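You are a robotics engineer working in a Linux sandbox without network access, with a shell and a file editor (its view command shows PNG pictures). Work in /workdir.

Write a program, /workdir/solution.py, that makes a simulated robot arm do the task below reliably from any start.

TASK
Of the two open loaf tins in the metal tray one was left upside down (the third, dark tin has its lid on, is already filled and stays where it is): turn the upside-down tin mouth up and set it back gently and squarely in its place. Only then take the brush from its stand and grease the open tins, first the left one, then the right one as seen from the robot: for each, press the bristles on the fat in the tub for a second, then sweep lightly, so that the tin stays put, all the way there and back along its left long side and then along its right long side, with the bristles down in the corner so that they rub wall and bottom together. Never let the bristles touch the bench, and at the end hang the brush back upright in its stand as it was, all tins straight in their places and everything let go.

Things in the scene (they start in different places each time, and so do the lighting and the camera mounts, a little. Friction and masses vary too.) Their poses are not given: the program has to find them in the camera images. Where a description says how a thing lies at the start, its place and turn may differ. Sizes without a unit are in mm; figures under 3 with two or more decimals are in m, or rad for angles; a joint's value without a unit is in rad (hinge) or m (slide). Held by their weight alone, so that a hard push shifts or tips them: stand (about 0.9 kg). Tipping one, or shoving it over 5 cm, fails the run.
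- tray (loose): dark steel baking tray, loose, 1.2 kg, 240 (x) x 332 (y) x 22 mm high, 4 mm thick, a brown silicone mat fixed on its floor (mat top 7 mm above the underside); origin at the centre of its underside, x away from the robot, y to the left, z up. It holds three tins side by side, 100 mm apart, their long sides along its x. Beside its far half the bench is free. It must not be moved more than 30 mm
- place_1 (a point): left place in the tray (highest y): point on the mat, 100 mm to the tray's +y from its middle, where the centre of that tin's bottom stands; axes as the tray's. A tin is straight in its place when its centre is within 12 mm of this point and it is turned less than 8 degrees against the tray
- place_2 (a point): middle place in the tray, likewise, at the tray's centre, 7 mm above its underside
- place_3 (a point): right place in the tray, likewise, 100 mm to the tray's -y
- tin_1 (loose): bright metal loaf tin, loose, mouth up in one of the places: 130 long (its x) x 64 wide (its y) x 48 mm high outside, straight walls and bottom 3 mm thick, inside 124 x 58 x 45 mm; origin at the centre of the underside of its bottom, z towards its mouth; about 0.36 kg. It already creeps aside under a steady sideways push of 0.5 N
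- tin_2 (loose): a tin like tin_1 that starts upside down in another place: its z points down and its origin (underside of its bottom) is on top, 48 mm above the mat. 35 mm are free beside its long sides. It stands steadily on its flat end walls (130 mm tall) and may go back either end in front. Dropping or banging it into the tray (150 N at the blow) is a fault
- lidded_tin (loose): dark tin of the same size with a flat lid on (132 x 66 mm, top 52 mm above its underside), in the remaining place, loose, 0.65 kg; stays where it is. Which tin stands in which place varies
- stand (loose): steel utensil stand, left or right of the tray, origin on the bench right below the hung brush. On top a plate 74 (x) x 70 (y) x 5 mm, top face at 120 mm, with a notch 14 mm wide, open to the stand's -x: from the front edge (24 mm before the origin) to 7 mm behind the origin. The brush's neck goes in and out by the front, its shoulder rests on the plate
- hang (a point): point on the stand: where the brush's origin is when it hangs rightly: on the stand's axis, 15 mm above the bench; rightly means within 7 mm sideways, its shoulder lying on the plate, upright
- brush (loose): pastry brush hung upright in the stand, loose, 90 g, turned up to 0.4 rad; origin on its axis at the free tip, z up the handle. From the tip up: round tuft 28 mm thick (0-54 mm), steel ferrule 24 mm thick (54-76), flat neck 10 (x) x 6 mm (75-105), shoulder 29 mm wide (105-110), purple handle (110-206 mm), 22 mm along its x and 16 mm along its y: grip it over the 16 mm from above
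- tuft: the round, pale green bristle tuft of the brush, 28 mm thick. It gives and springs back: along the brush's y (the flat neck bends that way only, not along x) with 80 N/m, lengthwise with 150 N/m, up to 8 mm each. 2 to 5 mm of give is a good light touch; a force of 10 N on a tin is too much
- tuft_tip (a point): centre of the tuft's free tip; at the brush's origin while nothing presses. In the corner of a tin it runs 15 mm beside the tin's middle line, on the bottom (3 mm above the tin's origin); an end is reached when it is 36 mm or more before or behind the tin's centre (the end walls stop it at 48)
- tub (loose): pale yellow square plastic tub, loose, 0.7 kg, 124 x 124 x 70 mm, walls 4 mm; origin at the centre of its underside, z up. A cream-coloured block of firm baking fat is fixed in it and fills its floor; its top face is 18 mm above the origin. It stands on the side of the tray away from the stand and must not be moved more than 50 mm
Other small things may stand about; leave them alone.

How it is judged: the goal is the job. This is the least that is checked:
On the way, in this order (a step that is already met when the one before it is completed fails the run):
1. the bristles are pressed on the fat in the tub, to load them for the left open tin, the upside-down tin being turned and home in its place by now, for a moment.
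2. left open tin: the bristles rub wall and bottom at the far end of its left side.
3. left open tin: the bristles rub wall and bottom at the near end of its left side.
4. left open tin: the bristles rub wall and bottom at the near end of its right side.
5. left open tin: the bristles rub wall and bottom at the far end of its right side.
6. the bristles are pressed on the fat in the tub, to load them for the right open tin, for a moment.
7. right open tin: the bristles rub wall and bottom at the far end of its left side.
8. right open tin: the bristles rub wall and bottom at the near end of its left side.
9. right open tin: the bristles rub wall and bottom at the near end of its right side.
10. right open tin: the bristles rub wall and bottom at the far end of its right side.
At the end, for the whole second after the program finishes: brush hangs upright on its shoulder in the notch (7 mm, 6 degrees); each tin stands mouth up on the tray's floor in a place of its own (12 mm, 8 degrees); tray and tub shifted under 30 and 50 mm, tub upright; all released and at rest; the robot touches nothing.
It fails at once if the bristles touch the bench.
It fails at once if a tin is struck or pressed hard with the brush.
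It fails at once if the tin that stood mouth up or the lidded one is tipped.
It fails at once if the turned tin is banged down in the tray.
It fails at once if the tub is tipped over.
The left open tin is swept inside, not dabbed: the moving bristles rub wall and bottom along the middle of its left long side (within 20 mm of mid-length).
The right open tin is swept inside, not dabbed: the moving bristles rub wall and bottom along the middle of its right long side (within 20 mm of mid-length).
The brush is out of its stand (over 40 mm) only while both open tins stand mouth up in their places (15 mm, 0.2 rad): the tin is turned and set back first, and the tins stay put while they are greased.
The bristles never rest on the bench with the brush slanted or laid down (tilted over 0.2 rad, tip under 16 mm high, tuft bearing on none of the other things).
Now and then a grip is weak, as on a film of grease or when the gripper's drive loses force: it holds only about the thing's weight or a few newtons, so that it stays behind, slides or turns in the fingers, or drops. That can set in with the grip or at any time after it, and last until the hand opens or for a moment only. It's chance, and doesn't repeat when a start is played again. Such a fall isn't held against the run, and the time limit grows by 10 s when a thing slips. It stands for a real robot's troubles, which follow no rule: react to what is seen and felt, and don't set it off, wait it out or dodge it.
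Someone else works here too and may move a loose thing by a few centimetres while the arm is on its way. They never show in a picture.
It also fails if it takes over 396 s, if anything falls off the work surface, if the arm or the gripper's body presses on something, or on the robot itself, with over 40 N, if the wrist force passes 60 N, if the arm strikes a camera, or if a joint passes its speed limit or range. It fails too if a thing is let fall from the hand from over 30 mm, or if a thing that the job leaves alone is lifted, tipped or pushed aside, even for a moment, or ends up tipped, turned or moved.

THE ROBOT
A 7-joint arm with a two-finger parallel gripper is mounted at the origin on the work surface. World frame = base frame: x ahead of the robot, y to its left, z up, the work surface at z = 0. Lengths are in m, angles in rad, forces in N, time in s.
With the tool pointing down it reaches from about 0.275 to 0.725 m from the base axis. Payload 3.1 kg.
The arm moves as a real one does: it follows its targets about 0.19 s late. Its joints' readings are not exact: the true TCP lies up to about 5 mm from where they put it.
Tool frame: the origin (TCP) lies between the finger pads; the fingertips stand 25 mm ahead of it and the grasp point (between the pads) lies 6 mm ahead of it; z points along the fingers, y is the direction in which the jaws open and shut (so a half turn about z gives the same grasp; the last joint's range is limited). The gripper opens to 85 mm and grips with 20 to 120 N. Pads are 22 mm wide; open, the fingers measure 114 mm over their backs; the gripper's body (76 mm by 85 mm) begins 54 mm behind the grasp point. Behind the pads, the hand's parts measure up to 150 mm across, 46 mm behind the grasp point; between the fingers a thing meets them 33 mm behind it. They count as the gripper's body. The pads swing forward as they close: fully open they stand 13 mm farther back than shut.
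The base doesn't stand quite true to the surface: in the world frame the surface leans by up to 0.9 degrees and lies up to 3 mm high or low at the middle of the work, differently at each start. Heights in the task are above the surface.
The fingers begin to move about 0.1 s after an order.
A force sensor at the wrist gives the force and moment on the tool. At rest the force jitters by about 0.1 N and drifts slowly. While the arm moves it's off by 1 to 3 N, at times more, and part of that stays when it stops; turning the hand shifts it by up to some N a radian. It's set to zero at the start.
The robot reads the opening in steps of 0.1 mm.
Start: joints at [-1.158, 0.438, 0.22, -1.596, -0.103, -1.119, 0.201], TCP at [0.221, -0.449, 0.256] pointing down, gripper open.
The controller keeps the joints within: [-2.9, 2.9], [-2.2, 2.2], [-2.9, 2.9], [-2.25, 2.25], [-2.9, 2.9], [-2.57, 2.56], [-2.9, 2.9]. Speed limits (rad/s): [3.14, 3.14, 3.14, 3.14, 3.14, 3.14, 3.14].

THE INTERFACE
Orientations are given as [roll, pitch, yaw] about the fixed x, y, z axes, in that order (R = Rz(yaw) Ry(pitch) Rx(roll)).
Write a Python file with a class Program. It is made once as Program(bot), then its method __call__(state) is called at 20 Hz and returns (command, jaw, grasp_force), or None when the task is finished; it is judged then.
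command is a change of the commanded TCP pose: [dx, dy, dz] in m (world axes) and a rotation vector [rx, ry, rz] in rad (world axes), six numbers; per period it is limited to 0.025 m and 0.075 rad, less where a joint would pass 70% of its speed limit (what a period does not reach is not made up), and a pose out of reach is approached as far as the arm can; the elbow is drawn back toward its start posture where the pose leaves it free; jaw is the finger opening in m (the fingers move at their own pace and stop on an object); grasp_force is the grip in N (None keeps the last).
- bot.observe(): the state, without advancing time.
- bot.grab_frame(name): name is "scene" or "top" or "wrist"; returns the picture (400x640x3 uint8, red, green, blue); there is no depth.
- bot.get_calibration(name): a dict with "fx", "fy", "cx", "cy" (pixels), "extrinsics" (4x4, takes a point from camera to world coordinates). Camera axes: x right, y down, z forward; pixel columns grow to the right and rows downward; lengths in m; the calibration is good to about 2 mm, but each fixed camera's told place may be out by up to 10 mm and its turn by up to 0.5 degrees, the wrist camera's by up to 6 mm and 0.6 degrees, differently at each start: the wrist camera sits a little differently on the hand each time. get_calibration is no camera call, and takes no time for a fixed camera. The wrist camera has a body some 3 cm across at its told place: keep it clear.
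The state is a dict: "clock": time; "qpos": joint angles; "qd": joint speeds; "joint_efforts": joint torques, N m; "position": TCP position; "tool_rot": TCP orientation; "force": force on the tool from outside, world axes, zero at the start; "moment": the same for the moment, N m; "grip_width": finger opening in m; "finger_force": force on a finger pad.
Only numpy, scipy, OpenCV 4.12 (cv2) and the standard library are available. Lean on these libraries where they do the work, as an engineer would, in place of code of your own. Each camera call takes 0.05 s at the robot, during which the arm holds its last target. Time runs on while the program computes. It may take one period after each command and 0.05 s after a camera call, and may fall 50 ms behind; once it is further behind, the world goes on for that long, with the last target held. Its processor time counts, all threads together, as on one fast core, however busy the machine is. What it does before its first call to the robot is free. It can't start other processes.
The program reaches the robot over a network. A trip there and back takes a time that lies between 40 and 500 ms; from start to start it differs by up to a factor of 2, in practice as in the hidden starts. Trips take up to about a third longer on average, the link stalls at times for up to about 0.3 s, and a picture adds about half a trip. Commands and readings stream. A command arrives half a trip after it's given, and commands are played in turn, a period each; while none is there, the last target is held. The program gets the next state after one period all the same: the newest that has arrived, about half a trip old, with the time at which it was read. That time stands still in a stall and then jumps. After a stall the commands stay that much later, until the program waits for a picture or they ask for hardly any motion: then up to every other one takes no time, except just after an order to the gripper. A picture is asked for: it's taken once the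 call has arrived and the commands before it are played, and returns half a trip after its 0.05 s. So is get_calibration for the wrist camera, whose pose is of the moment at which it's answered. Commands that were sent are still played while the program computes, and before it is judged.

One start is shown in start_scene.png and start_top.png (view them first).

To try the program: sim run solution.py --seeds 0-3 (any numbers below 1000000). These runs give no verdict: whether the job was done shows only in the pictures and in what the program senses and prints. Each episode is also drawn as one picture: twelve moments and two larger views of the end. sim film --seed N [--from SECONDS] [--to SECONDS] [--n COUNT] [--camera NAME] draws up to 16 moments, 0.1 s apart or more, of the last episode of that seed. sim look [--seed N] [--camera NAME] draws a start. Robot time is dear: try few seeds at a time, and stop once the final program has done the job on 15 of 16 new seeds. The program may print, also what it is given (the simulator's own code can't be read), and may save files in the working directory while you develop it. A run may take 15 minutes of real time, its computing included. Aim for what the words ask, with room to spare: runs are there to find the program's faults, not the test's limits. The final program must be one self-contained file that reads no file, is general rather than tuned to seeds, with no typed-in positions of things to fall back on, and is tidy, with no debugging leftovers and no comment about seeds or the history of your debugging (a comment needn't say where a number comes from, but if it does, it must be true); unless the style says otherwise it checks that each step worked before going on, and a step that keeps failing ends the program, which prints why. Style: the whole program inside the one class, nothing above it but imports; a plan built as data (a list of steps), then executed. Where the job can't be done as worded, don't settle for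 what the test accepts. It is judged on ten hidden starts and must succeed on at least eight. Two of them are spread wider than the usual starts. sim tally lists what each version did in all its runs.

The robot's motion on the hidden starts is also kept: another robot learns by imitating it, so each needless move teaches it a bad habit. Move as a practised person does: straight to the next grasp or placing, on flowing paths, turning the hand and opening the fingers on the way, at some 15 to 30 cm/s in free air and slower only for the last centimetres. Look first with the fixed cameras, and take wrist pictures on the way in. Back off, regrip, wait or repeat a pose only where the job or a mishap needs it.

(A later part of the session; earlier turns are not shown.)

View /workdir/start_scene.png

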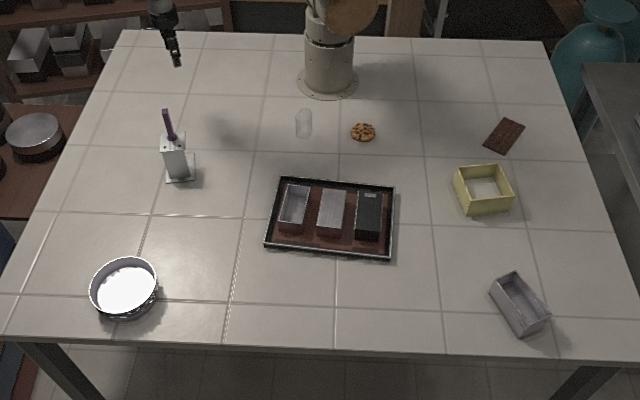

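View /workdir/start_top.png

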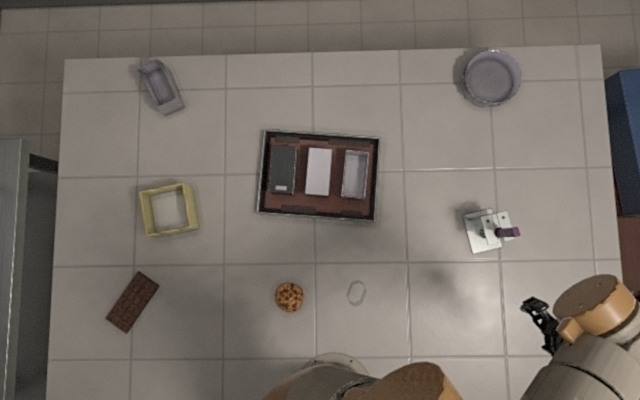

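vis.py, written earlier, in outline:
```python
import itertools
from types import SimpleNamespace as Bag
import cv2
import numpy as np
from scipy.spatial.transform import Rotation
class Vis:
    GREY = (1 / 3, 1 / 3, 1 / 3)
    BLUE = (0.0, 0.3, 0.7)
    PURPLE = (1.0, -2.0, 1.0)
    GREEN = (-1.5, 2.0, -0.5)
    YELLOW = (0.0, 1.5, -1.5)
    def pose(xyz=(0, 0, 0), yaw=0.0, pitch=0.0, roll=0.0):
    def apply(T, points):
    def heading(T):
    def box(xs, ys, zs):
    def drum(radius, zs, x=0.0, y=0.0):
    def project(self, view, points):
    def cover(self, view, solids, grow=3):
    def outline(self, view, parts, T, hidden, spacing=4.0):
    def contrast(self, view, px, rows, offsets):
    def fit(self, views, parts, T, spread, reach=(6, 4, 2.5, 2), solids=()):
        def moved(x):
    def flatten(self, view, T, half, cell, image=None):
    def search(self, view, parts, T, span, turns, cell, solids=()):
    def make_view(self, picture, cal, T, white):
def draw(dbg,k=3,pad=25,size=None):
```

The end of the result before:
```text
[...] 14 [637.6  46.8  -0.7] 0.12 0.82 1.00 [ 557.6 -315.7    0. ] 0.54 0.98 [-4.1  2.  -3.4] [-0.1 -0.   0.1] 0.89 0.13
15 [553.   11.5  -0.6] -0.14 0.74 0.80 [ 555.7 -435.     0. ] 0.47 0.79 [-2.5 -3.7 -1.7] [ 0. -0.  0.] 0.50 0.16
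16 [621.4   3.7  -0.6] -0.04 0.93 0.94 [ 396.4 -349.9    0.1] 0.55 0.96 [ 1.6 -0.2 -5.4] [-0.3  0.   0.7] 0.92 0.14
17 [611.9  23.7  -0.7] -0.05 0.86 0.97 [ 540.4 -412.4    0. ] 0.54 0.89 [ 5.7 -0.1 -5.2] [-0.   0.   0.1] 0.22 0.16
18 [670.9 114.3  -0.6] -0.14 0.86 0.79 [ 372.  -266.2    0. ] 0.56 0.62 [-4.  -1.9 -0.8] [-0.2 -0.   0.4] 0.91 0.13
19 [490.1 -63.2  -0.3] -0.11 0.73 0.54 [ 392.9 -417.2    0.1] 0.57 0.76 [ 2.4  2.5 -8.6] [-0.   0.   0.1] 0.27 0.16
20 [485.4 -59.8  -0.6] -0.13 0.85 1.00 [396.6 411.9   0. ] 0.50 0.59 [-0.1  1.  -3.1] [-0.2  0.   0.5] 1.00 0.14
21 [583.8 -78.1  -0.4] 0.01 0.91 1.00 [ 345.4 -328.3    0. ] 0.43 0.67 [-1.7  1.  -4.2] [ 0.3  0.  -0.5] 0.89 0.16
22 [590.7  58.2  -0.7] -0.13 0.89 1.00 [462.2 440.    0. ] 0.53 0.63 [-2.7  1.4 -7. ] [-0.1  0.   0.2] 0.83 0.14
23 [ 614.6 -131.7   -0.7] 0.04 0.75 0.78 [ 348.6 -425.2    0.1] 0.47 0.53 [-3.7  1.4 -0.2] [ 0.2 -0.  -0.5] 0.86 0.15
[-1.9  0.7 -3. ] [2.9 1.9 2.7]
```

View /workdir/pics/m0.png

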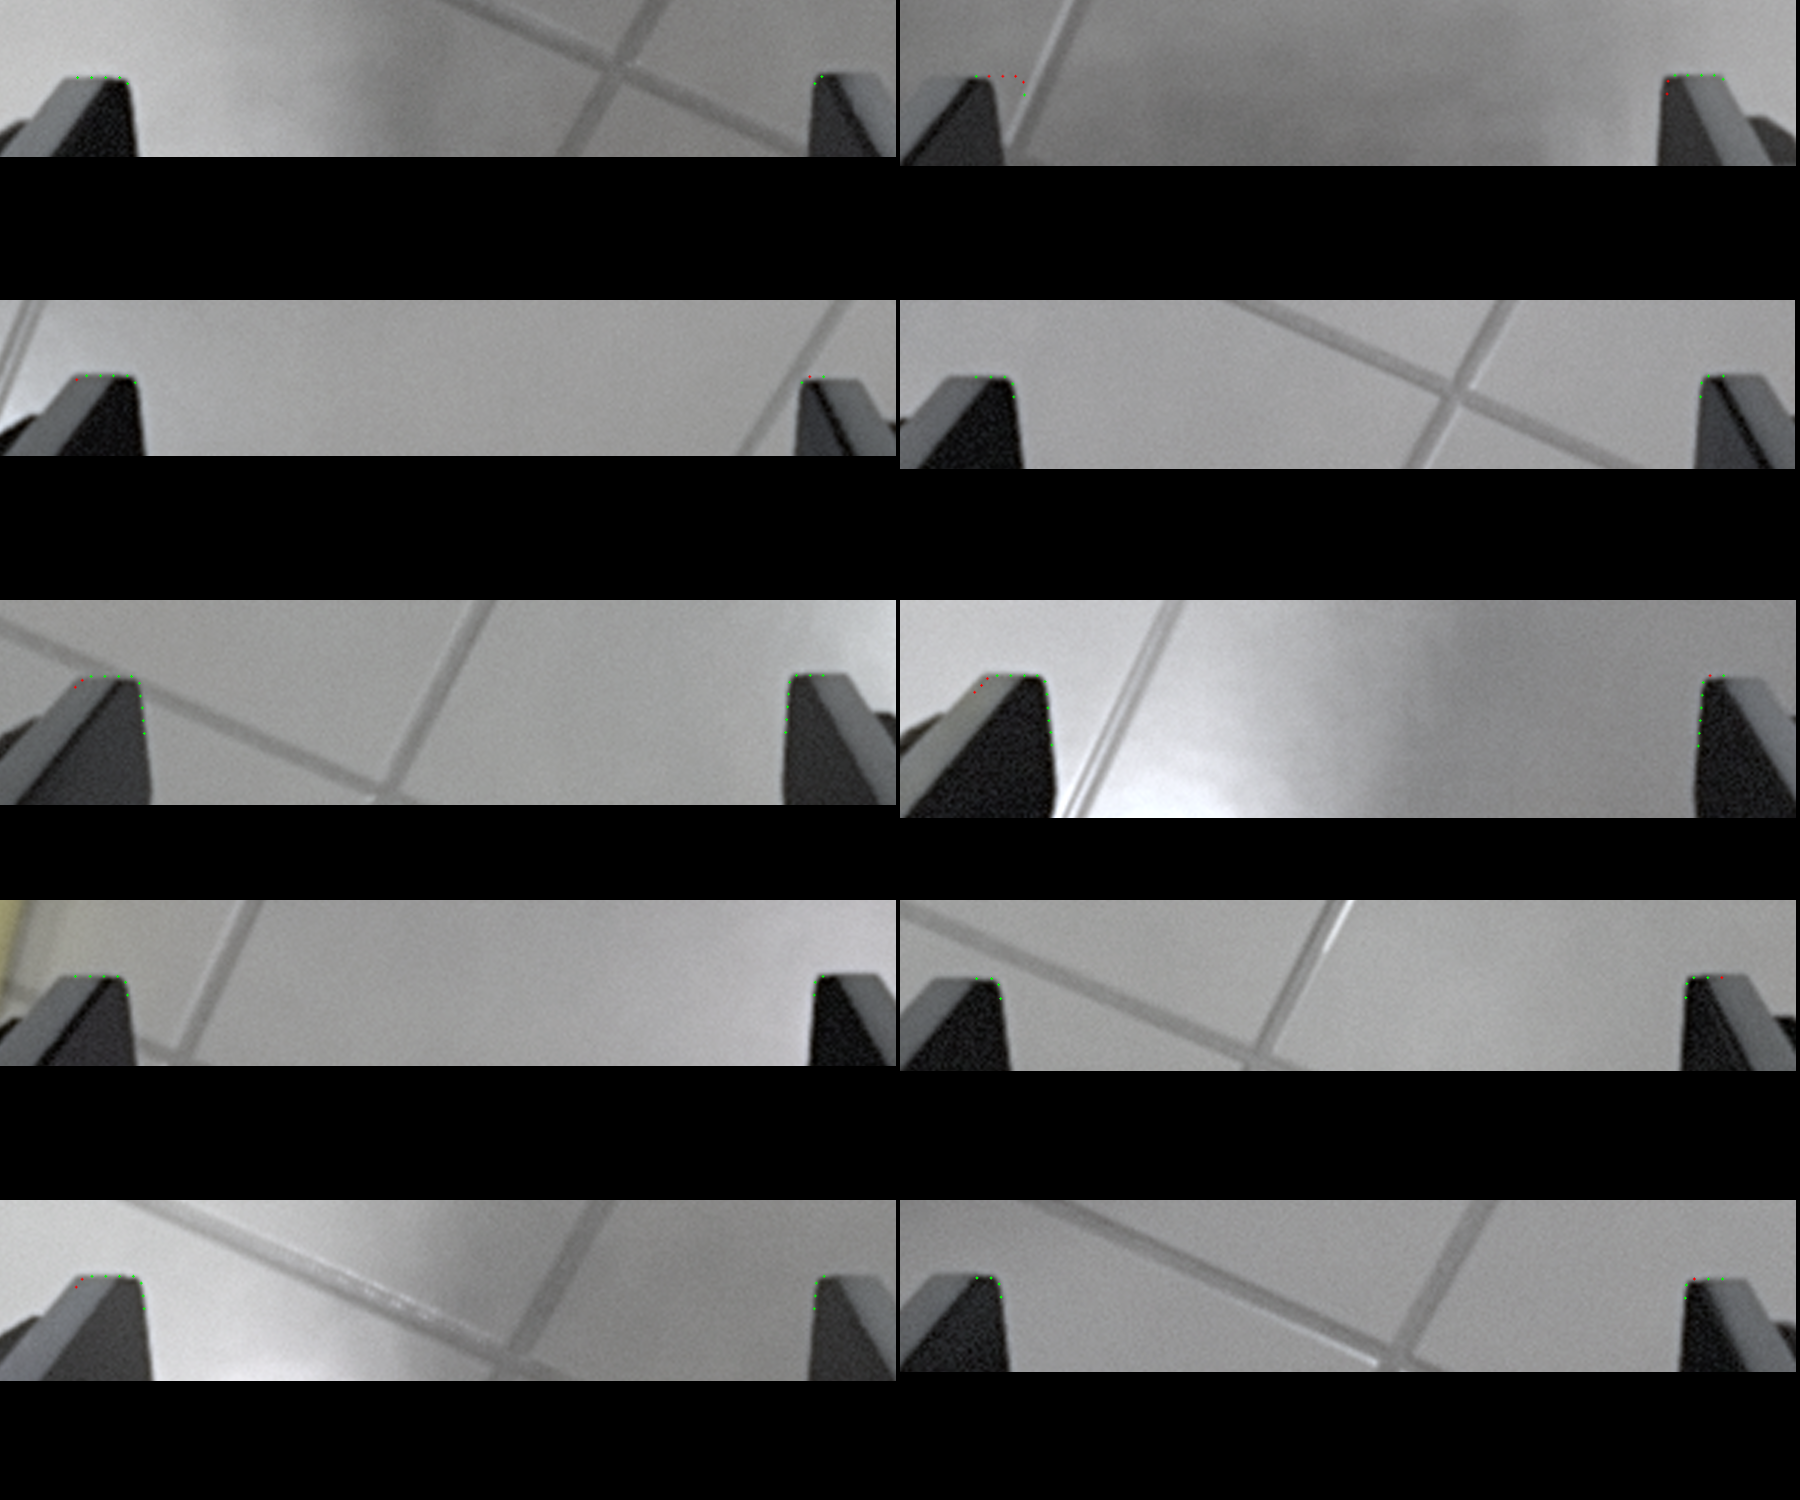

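```bash
cd /workdir; cat > t2.py <<'E'
import pickle,glob,time
from vis import *
np.set_printoptions(precision=1,suppress=True,linewidth=200)
V=Vis();box=V.box
D=[pickle.load(open(f,'rb')) for f in sorted(glob.glob('data/s_*.pkl'))]
log,pics=pickle.load(open('data/p2.pkl','rb'))
ims=[];X=[]
for i,d in enumerate(D+pics):
    st=d.get('st2',d['st']);tool=V.pose(st['position'],*st['tool_rot'][::-1])
    M=np.linalg.inv(tool)@d['wrist_c']['extrinsics']
    w=V.make_view(d['wrist'],d['wrist_c'],M,np.median(d['wrist'].reshape(-1,3),0))
    h=st['grip_width']*500
    pads=[(box((-11,11),(s*h,s*(h+7.5)),(-22,12)),V.GREY,-1) for s in (1,-1)]
    w.hidden[345:]=1
    F0=np.eye(4)
    if i>=24: F0=V.pose(X[0]/1e3+[0,0,0.013*(1-(h/42.5)**2)])
    F,q3=V.fit([w],pads,F0,[.005]*3+[.003]*3,reach=(20,14,10,6,3,2) if i<24 else (8,5,3,2),solids=[box((-22,0),(s*(h+9),s*70),(-22,6)) for s in (1,-1)])
    ims+=draw(V.dbg);X.append(F[:3,3]*1e3)
    print(i,h*2,F[:3,3]*1e3,Rotation.from_matrix(F[:3,:3]).as_rotvec()*1e3,'%.2f'%q3)
print(np.mean(X[:24],0),np.std(X[:24],0),np.min(X[:24],0),np.max(X[:24],0))
sheet(ims[:4]+ims[-6:],'pics/m0.png',2,900,330)
E
python3 t2.py
cat > ik.py <<'E'
import numpy as np,pickle
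from scipy.spatial.transform import Rotation as Ro
AX=np.array([[0,0,1],[0,1,0],[0,0,1],[0,-1,0],[0,0,1],[0,-1,0],[0,0,1]],float)
OFF=np.array([[0,0,0],[0,0,.366],[0,.1194,0],[0,0,.4166],[0,-.0994,0],[0,0,.3268],[0,-.074,0],[0,0,.3352]])
Q0=np.array([-1.158,0.438,0.22,-1.596,-0.103,-1.119,0.201]);LIM=np.array([2.9,2.2,2.9,2.25,2.9,2.56,2.9])
def fk(q):
    R=np.eye(3);p=np.zeros(3);ps=[];ax=[]
    for i in range(7):
        p=p+R@OFF[i];ps.append(p);ax.append(R@AX[i]);c,s=np.cos(q[i]),np.sin(q[i])
        if i%2==0:R=R@np.array([[c,-s,0],[s,c,0],[0,0,1]])
        else: s*=AX[i,1];R=R@np.array([[c,0,s],[0,1,0],[-s,0,c]])
    p=p+R@OFF[7];ps=np.array(ps);ax=np.array(ax)
    return p,R@np.diag([-1,-1,1.]),np.vstack([np.cross(ax,p-ps).T,ax.T]),ps
def step(q,p,R,k=0.05,it=4,lam=1e-4):
    q1=q.copy()
    for j in range(it):
        P,Rr,J,_=fk(q1);e=np.r_[p-P,Ro.from_matrix(R@Rr.T).as_rotvec()]
        Jp=J.T@np.linalg.inv(J@J.T+lam*np.eye(6))
        q1=np.clip(q1+Jp@e+(np.eye(7)-np.linalg.pinv(J)@J)@(Q0-q1)*k*(j==0),-LIM,LIM)
    return q1
if __name__=='__main__':
    np.set_printoptions(precision=3,suppress=True,linewidth=200)
    print(fk(Q0)[:2])
    log,pics=pickle.load(open('data/p2.pkl','rb'))
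    for k in (0,0.005,0.01,0.02,0.04,0.08):
        q=Q0.copy();E=[]
        for st,_,_ in log:
            q=step(q,st['position'],Ro.from_euler('xyz',st['tool_rot']).as_matrix(),k);E.append(q-st['qpos'])
        print(k,np.std(E,0))
    for st,_,_ in log[::12]:
        q=st['qpos'];J=fk(q)[2];n=np.linalg.svd(J)[2][-1];n*=np.sign(n[2]);print('%.1f'%st['clock'],q,'%.3f %.3f'%(n@(Q0-q),n@st['qd']))
E
python3 ik.py
```

View /workdir/pics/m0.png

```text
0 85.36500000000001 [-4.7  2.5 -3.8] [ 0.4 -0.  -0.8] 0.60
1 85.36500000000001 [-4.1 -3.2 -2.7] [ 0.3 -0.  -0.7] 0.58
2 85.36500000000001 [-6.1  1.6 -1.1] [-1.3 -0.   2.1] 0.62
3 85.36500000000001 [-1.1  0.9 -4.6] [-0.2 -0.1  0.2] 0.59
4 85.36500000000001 [0.4 0.6 2.5] [-1.8 -0.3  2.7] 0.56
5 85.36500000000001 [4.6 2.2 0.8] [-1.   0.   1.2] 0.59
6 85.36500000000001 [-1.7  2.6 -6.3] [-0.1 -0.   0. ] 0.62
7 85.36500000000001 [-1.6 -0.9 -3.3] [-0.3 -0.1  0.2] 0.54
8 85.36500000000001 [-1.5  3.1 -3.5] [-0.2 -0.1  0.3] 0.60
9 85.36500000000001 [-2.8 -1.3 -3.2] [-0.7 -0.   1.1] 0.48
10 85.36500000000001 [-6.4  2.5 -0. ] [-0.9 -0.1  1.5] 0.60
11 85.36500000000001 [-5.  -3.1  0.9] [-0.4 -0.1  0.4] 0.55
12 85.36500000000001 [ 0.5  0.3 -5.7] [-0.3 -0.1  0.6] 0.57
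13 85.36500000000001 [-1.6  3.7 -4.5] [-0.7 -0.   1.2] 0.62
14 85.36500000000001 [-4.1  2.1 -3. ] [-0.2 -0.   0.2] 0.68
15 85.36500000000001 [-0.4 -4.7 -5.7] [ 0.  -0.1  0.1] 0.59
16 85.36500000000001 [ 3.  -0.1 -5.4] [ 0.3 -0.1 -0.6] 0.52
17 85.36500000000001 [-4.9 -0.3 -4.9] [-0.7 -0.   1.3] 0.65
18 85.36500000000001 [-2.  -2.1 -1.6] [ 0.3 -0.  -0.3] 0.57
19 85.36500000000001 [-5.1  1.6 -6. ] [-1.3 -0.   2.2] 0.63
20 85.36500000000001 [ 0.3  0.9 -3.3] [-0.7 -0.   1.2] 0.50
21 85.36500000000001 [-0.8  0.9 -4.3] [-1.3 -0.1  2. ] 0.51
22 85.36500000000001 [-2.8  1.2 -6.8] [-1.  -0.   1.8] 0.62
23 85.36500000000001 [-3.4  1.4 -0.1] [-0.3 -0.1  0.2] 0.59
24 85.36500000000001 [-4.7  2.4 -3.7] [ 0.4 -0.1 -0.8] 0.60
25 85.05 [-4.8  2.3 -3.4] [ 0.5 -0.  -1. ] 0.62
26 85.05 [-4.8  2.3 -3.4] [ 0.5 -0.  -0.9] 0.64
27 85.05 [-4.9  2.3 -3.6] [ 0.2 -0.1 -0.5] 0.62
28 85.05 [-4.9  2.5 -3.4] [-0.3 -0.1  0.3] 0.48
29 64.05 [-3.1  2.4  3.3] [ 1.2  0.  -1.2] 0.65
30 15.960000000000003 [-2.2  2.9  4.1] [-0.3 -0.1  0. ] 0.69
31 0.0 [-1.2  2.9  8. ] [-0.2 -0.  -0.1] 0.42
32 40.004999999999995 [-3.   2.4  6.4] [ 0.2 -0.1  0.3] 0.68
[-2.1  0.5 -3.2] [2.7 2.1 2.5] [-6.4 -4.7 -6.8] [4.6 3.7 2.5]
(array([ 0.22 , -0.449,  0.256]), array([[ 0.441, -0.898,  0.   ],
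       [-0.898, -0.441,  0.   ],
       [-0.   , -0.   , -1.   ]]))
0 [0.146 0.079 0.246 0.095 0.192 0.098 0.187]
0.005 [0.099 0.058 0.172 0.066 0.136 0.066 0.133]
0.01 [0.078 0.046 0.138 0.052 0.097 0.052 0.094]
0.02 [0.079 0.039 0.141 0.058 0.079 0.047 0.065]
0.04 [0.097 0.039 0.173 0.079 0.114 0.059 0.096]
0.08 [0.11  0.041 0.197 0.094 0.154 0.074 0.141]
0.0 [-1.158  0.445  0.221 -1.602 -0.102 -1.119  0.201] -0.000 -0.001
1.3 [-1.131  0.433  0.251 -1.586 -0.113 -1.141  0.168] 0.001 -0.013
1.9 [-0.972  0.451  0.465 -1.402 -0.203 -1.32  -0.057] 0.022 -0.073
2.5 [-0.898  0.513  0.547 -1.256 -0.259 -1.426 -0.176] 0.065 -0.092
3.1 [-0.876  0.521  0.512 -1.24  -0.248 -1.428 -0.189] 0.112 -0.070
4.4 [-0.853  0.542  0.469 -1.278 -0.238 -1.364 -0.195] 0.150 -0.051
5.0 [-0.831  0.572  0.425 -1.336 -0.233 -1.269 -0.198] 0.181 -0.040
6.4 [-0.816  0.577  0.402 -1.327 -0.223 -1.269 -0.207] 0.213 -0.002
7.0 [-0.745  0.561  0.389 -1.368 -0.212 -1.242 -0.148] 0.229 -0.035
7.6 [-0.454  0.533  0.389 -1.442 -0.208 -1.191  0.132] 0.265 -0.035
8.2 [-0.27   0.58   0.413 -1.389 -0.24  -1.207  0.316] 0.277 -0.031
8.8 [-0.253  0.587  0.397 -1.376 -0.236 -1.211  0.316] 0.299 -0.046
10.2 [-0.235  0.583  0.366 -1.399 -0.223 -1.169  0.31 ] 0.325 -0.024
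10.8 [ 0.443  0.564 -0.304 -2.086 -0.356 -0.061  0.741] -0.637 0.190
11.4 [ 0.774  0.774 -0.542 -2.191 -0.012  0.295  0.637] 1.090 0.383
12.7 [ 0.736  0.729 -0.492 -2.169  0.143  0.247  0.46 ] 0.753 0.002
13.3 [ 0.714  0.701 -0.489 -2.095  0.106  0.087  0.364] 0.396 0.144
13.9 [ 0.583  0.668 -0.347 -1.805 -0.183 -0.501  0.133] 0.642 0.101
14.5 [ 0.469  0.807 -0.083 -1.426 -0.462 -1.156 -0.254] 0.892 0.082
15.1 [ 0.467  0.979  0.041 -1.221 -0.694 -1.504 -0.6  ] 0.807 0.007
15.7 [ 0.487  1.025  0.054 -1.188 -0.762 -1.566 -0.701] 0.780 -0.009
16.3 [ 0.491  1.028  0.048 -1.185 -0.762 -1.566 -0.704] 0.784 -0.010
17.7 [ 0.481  1.034  0.05  -1.141 -0.729 -1.587 -0.678] 0.791 0.014
18.3 [ 0.339  1.037  0.112 -0.917 -0.52  -1.702 -0.41 ] 0.787 0.066
18.9 [ 0.165  0.893  0.111 -0.973 -0.201 -1.555  0.006] 0.800 0.151
19.5 [ 0.083  0.781  0.107 -1.127 -0.069 -1.375  0.185] 0.758 0.157
20.1 [ 0.052  0.76   0.163 -1.157 -0.101 -1.365  0.213] 0.690 0.125
21.4 [ 0.022  0.749  0.213 -1.173 -0.125 -1.369  0.243] 0.630 0.124
22.1 [-0.137  0.841  0.327 -0.979  0.003 -1.583  0.495] 0.569 0.131
22.6 [-0.38   0.919  0.414 -0.926  0.299 -1.654  0.935] 0.518 0.191
23.2 [-0.535  0.903  0.434 -1.099  0.509 -1.515  1.155] 0.411 0.195
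23.9 [-0.579  0.888  0.499 -1.145  0.489 -1.48   1.19 ] 0.290 0.152
25.2 [-0.612  0.88   0.557 -1.172  0.454 -1.462  1.211] 0.183 0.044
25.8 [-0.515  0.797  0.607 -1.247  0.342 -1.439  1.117] 0.093 0.040
26.4 [-0.172  0.609  0.654 -1.401  0.084 -1.366  0.962] 0.075 -0.085
26.9 [ 0.146  0.527  0.668 -1.471 -0.148 -1.339  0.927] 0.150 -0.143
27.6 [ 0.266  0.523  0.627 -1.466 -0.216 -1.339  0.909] 0.230 -0.150
```

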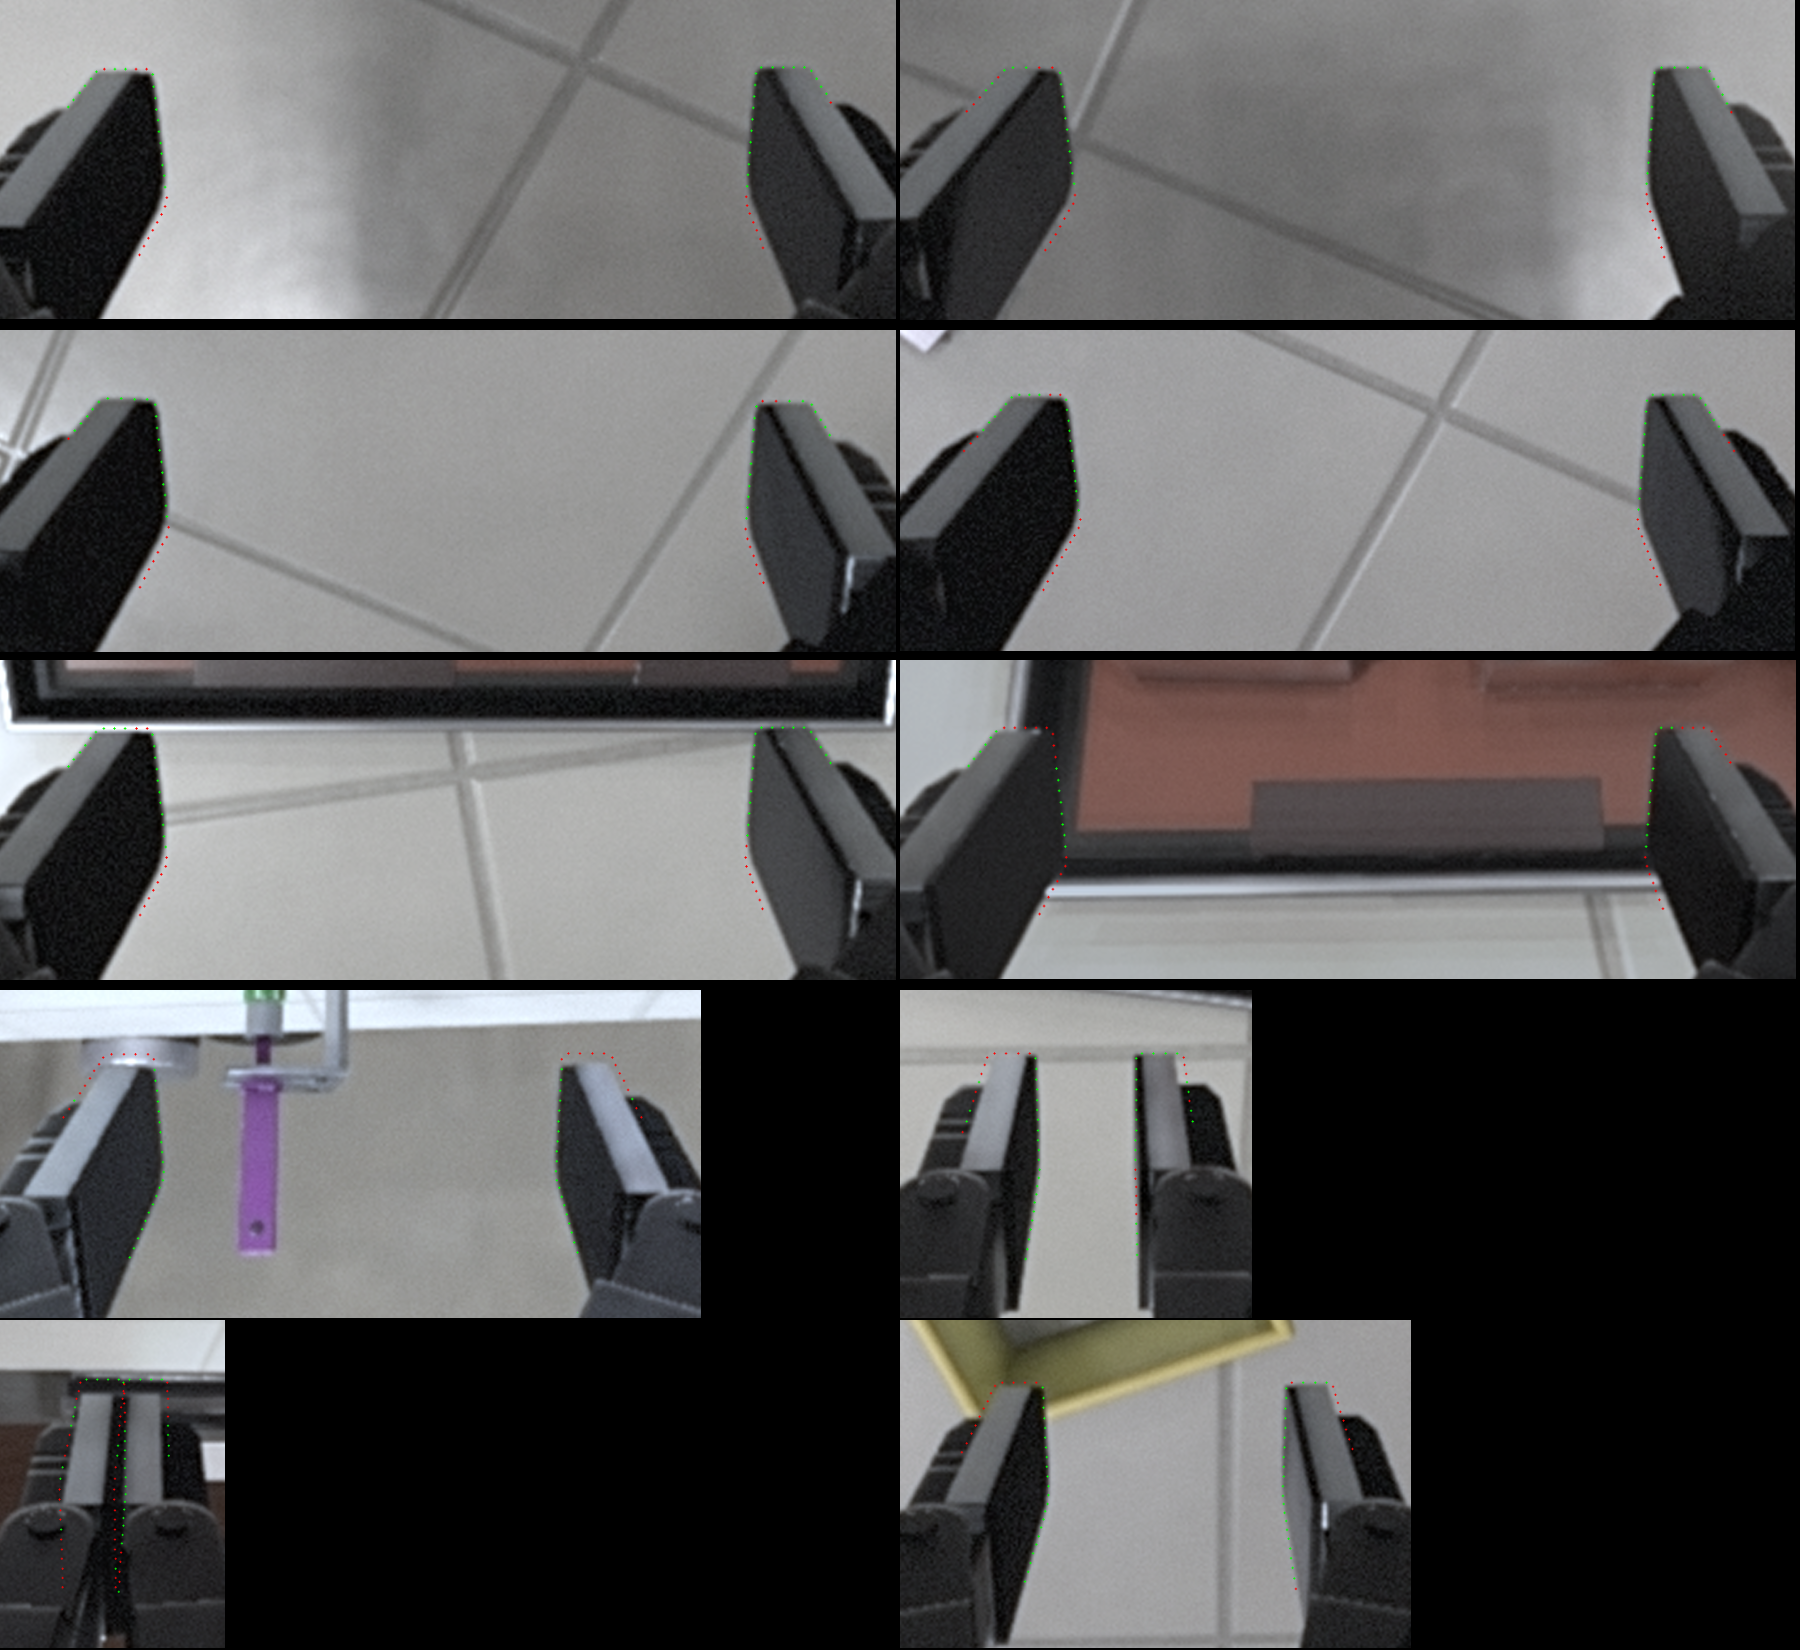

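```bash
cd /workdir; cat > t3.py <<'E'
import pickle,glob,time
from vis import *
np.set_printoptions(precision=1,suppress=True,linewidth=200)
V=Vis();box=V.box
D=[pickle.load(open(f,'rb')) for f in sorted(glob.glob('data/s_*.pkl'))]
W=[]
for d in D:
    st=d['st'];tool=V.pose(st['position'],*st['tool_rot'][::-1])
    M=np.linalg.inv(tool)@d['wrist_c']['extrinsics']
    w=V.make_view(d['wrist'],d['wrist_c'],M,np.median(d['wrist'].reshape(-1,3),0));w.hidden[345:]=1;W.append(w)
for hw,h,th,sp in [(11,42.7,7.5,0),(10,42.7,7.5,0),(10.3,43.2,7.5,0),(9.4,42.7,7.5,0),(10,43.2,7,0),(11,42.7,7.5,1),(10.5,42.7,7,.5)]:
  X=[];Q=[];E=[]
  for w in W:
    pads=[(np.vstack([box((-hw,hw),(s*h,s*(h+th)),(12,)),box((-hw,hw),(s*(h+sp),s*(h+th+sp)),(-22,))]),V.GREY,-1) for s in (1,-1)]
    F,q3=V.fit([w],pads,V.pose((-.001,0,-.002)),[.005]*3+[.003]*3,reach=(20,14,10,6,3,2),solids=[box((-22,0),(s*(h+9),s*70),(-22,6)) for s in (1,-1)])
    X.append(F[:3,3]*1e3);Q.append(q3);_,px,e,ww=V.dbg[0];E.append(np.mean(np.hypot(*(px-e).T)))
  print(hw,h,th,sp,np.mean(X,0),np.std(X,0),np.min(X,0),np.max(X,0),np.mean(Q),np.min(Q),np.mean(E))
E
python3 t3.py
cat > t4.py <<'E'
import pickle,glob,time
from vis import *
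np.set_printoptions(precision=1,suppress=True,linewidth=200)
V=Vis();box=V.box
log,pics=pickle.load(open('data/p2.pkl','rb'))
white=np.median(pics[0]['wrist'].reshape(-1,3),0)
def view(i):
    d=pics[i];st=d['st2'];tool=V.pose(st['position'],*st['tool_rot'][::-1])
    M=np.linalg.inv(tool)@d['wrist_c']['extrinsics']
    w=V.make_view(d['wrist'],d['wrist_c'],tool@V.pose((.0027,-.0025,.0006))@M,white)
    h=st['grip_width']*500
    w.hidden=V.cover(w,[V.apply(tool,b) for s in (1,-1) for b in (box((-12,12),(s*h,s*(h+16)),(-30,25-13*(h/42.5)**2)),box((-20,20),(s*h,s*75),(-45,-15)))])
    return w
def show(n,T,q):print(n,T[:3,3]*1e3,Rotation.from_matrix(T[:3,:3]).as_euler('xyz')*1e3,'%.2f'%q)
ims=[]
for i in (3,4,6):
    w=view(i);t=time.time()
    tray=[(box((-117,117),(-163,163),(22,)),V.BLUE,-1)]
    T,s=V.search(w,tray,V.pose((0.612,-.054,0),-.16),(0.05,0.05),np.arange(-.2,.21,.04),0.003);show('tray',T,s)
    T,q=V.fit([w],tray,T,[.02,.02,.01,.02,.02,.1]);show('tray',T,q);dbg=V.dbg
    for y in (.1,0):
        tin=[(box((-65,65),(-32,32),(24,)),V.BLUE,1)]
        U,s=V.search(w,tin,T@V.pose((0,y,.031)),(0.04,0.03),np.arange(-.2,.21,.05),0.002);show(' tin',U,s)
        U,q=V.fit([w],tin,U,[.02,.02,.01,.003,.003,.1]);show(' tin',U,q);show('   rel',np.linalg.inv(T)@U,q)
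        dbg=[(w,*[np.concatenate([a,b]) for a,b in zip(dbg[0][1:],V.dbg[0][1:])])]
    print(time.time()-t)
    ims+=draw(dbg)
for i in (1,2):
    w=view(i)
    handle=[(box((-11,11),(-8,8),(110,206)),V.PURPLE,1)]
    B,q=V.search(w,[(box((-11,11),(-8,8),(206,)),V.PURPLE,1)],V.pose((0.475,-.40,0.015),-.1),(.04,.04),np.arange(-.6,.6,.1),.001);show('brush',B,q)
    B,q=V.fit([w],handle,B,[.02,.02,.005,.01,.01,.3],reach=(10,6,4,2),solids=[V.apply(B,V.drum(14.5,(105,110)))]);show('brush',B,q);dbg=V.dbg
    plate=[(box((-24,50),(-35,35),(120,)),V.GREY,0),(box((7,50),(-7,7),(120,)),V.GREY,0)]
    sol=[V.apply(B,handle[0][0]),V.apply(B,V.drum(14.5,(105,110)))]
    S,q=V.search(w,plate,B@V.pose((0,0,-.015)),(.008,.008),np.arange(-.6,.6,.04),.001,sol);show('stand',S,q)
    S,q=V.fit([w],plate,S,[.02,.02,.01,.01,.01,.3],solids=sol);show('stand',S,q)
    ims+=draw([(w,*[np.concatenate([a,b]) for a,b in zip(dbg[0][1:],V.dbg[0][1:])])])
    cv2.imwrite('pics/m1.png',cv2.resize((V.flatten(w,S@V.pose((0,0,.12)),(.06,.06),.0002)[:,:,::-1]*150).clip(0,255).astype(np.uint8),None,fx=1,fy=1))
sheet(ims,'pics/m0.png',3,660,560)
E
python3 t4.py
```

View /workdir/pics/m0.png

View /workdir/pics/m1.png

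```text
11 42.7 7.5 0 [-2.2  0.5 -3.1] [2.7 2.1 2.5] [-6.5 -4.7 -6.8] [4.6 3.7 2.5] 0.5854013676278158 0.484375 0.8767745536392866
10 42.7 7.5 0 [-1.4  0.5 -3.1] [2.4 2.1 2.5] [-5.4 -4.8 -6.7] [3.6 3.7 2.8] 0.8324035793618973 0.7215189873417721 0.4533903481856177
10.3 43.2 7.5 0 [-2.3  0.4 -1.8] [2.4 2.2 2.5] [-6.3 -4.9 -5.5] [2.9 3.6 4.2] 0.8326153777312566 0.6774193548387096 0.5089859360465017
9.4 42.7 7.5 0 [-1.2  0.6 -2.9] [2.4 2.1 2.5] [-5.3 -4.8 -6.5] [3.5 3.8 2.9] 0.7028634756184942 0.5333333333333333 0.6430723832681792
10 43.2 7 0 [-2.4  0.5 -1.5] [2.4 2.2 2.5] [-6.3 -4.9 -5.1] [2.7 3.7 4.4] 0.7276750677796628 0.6578947368421053 0.5581396203656258
11 42.7 7.5 1 [-2.3  0.5 -3.1] [2.5 2.1 2.5] [-6.4 -4.8 -6.7] [3.6 3.6 2.7] 0.6113214016893814 0.53125 0.8267254673605541
10.5 42.7 7 0.5 [-1.2  0.5 -3.1] [2.4 2.1 2.4] [-5.3 -4.8 -6.7] [3.7 3.7 2.5] 0.7544788772230661 0.6666666666666666 0.6221698288098629
tray [599.7 -55.    0. ] [   0.    0. -160.] 0.70
tray [602.1 -55.3   2.1] [   8.1    9.6 -157.7] 0.98
 tin [620.   42.7  33.9] [   7.6   10.  -207.7] 0.87
 tin [621.5  42.8  35.5] [   8.7    9.8 -187.8] 1.00
   rel [  3.4 100.2  32.7] [  0.9  -0.  -30.1] 1.00
 tin [602.3 -55.6  33.1] [   8.1    9.6 -157.7] 0.68
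 tin [602.9 -54.9  33.5] [   8.3    9.  -144.5] 1.00
   rel [ 0.5  0.8 31.4] [ 0.  -0.5 13.2] 1.00
0.23478436470031738
tray [599.7 -55.    0. ] [   0.    0. -160.] 0.70
tray [601.1 -54.8   0.8] [  -2.5    0.4 -158.6] 0.91
 tin [620.9  43.4  31.6] [  -2.5    0.4 -158.6] 0.87
 tin [619.6  43.8  34.6] [  -1.9    1.9 -182.9] 1.00
   rel [  2.6 100.1  34. ] [  0.6   1.6 -24.3] 1.00
 tin [601.2 -54.7  31.8] [  -2.5    0.5 -108.6] 0.71
 tin [602.3 -54.6  32.3] [  -2.     0.6 -136.3] 1.00
   rel [ 1.1  0.3 31.5] [ 0.5  0.2 22.4] 1.00
0.23182964324951172
tray [599.2 -58.    0. ] [   0.    0. -160.] 0.53
tray [603.5 -58.    5.8] [  25.9  -11.5 -169.4] 0.95
 tin [624.6  42.9  39.5] [  26.4  -10.2 -219.4] 0.72
 tin [622.2  42.5  34.1] [  26.4   -9.6 -192.1] 1.00
   rel [  1.8 102.8  25.6] [  0.3   1.4 -22.8] 1.00
 tin [603.5 -54.7  36.9] [  25.2  -12.8 -119.4] 0.71
 tin [603.4 -55.2  34.1] [  23.7  -13.1 -142.8] 1.00
   rel [-0.2  3.5 28.3] [-1.9 -0.8 26.7] 1.00
0.23354864120483398
brush [ 460.7 -422.7   15. ] [   0.    0. -100.] 0.88
brush [ 461.3 -423.2   13.7] [  -1.9   -1.  -140.3] 0.71
stand [ 458.2 -423.5   -1.3] [  -1.8   -1.2 -260.3] 0.43
stand [ 458.1 -423.9   -9.1] [  -2.7   -1.9 -293.7] 0.89
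brush [ 461.7 -422.8   15. ] [   0.    0. -100.] 0.87
brush [ 459.9 -424.6   10.2] [  -1.8   -1.  -148.4] 0.70
stand [ 458.9 -424.4   -4.9] [  -1.7   -1.2 -268.4] 0.44
stand [ 458.4 -423.1   -4.2] [   2.3    0.9 -289.6] 0.94
```

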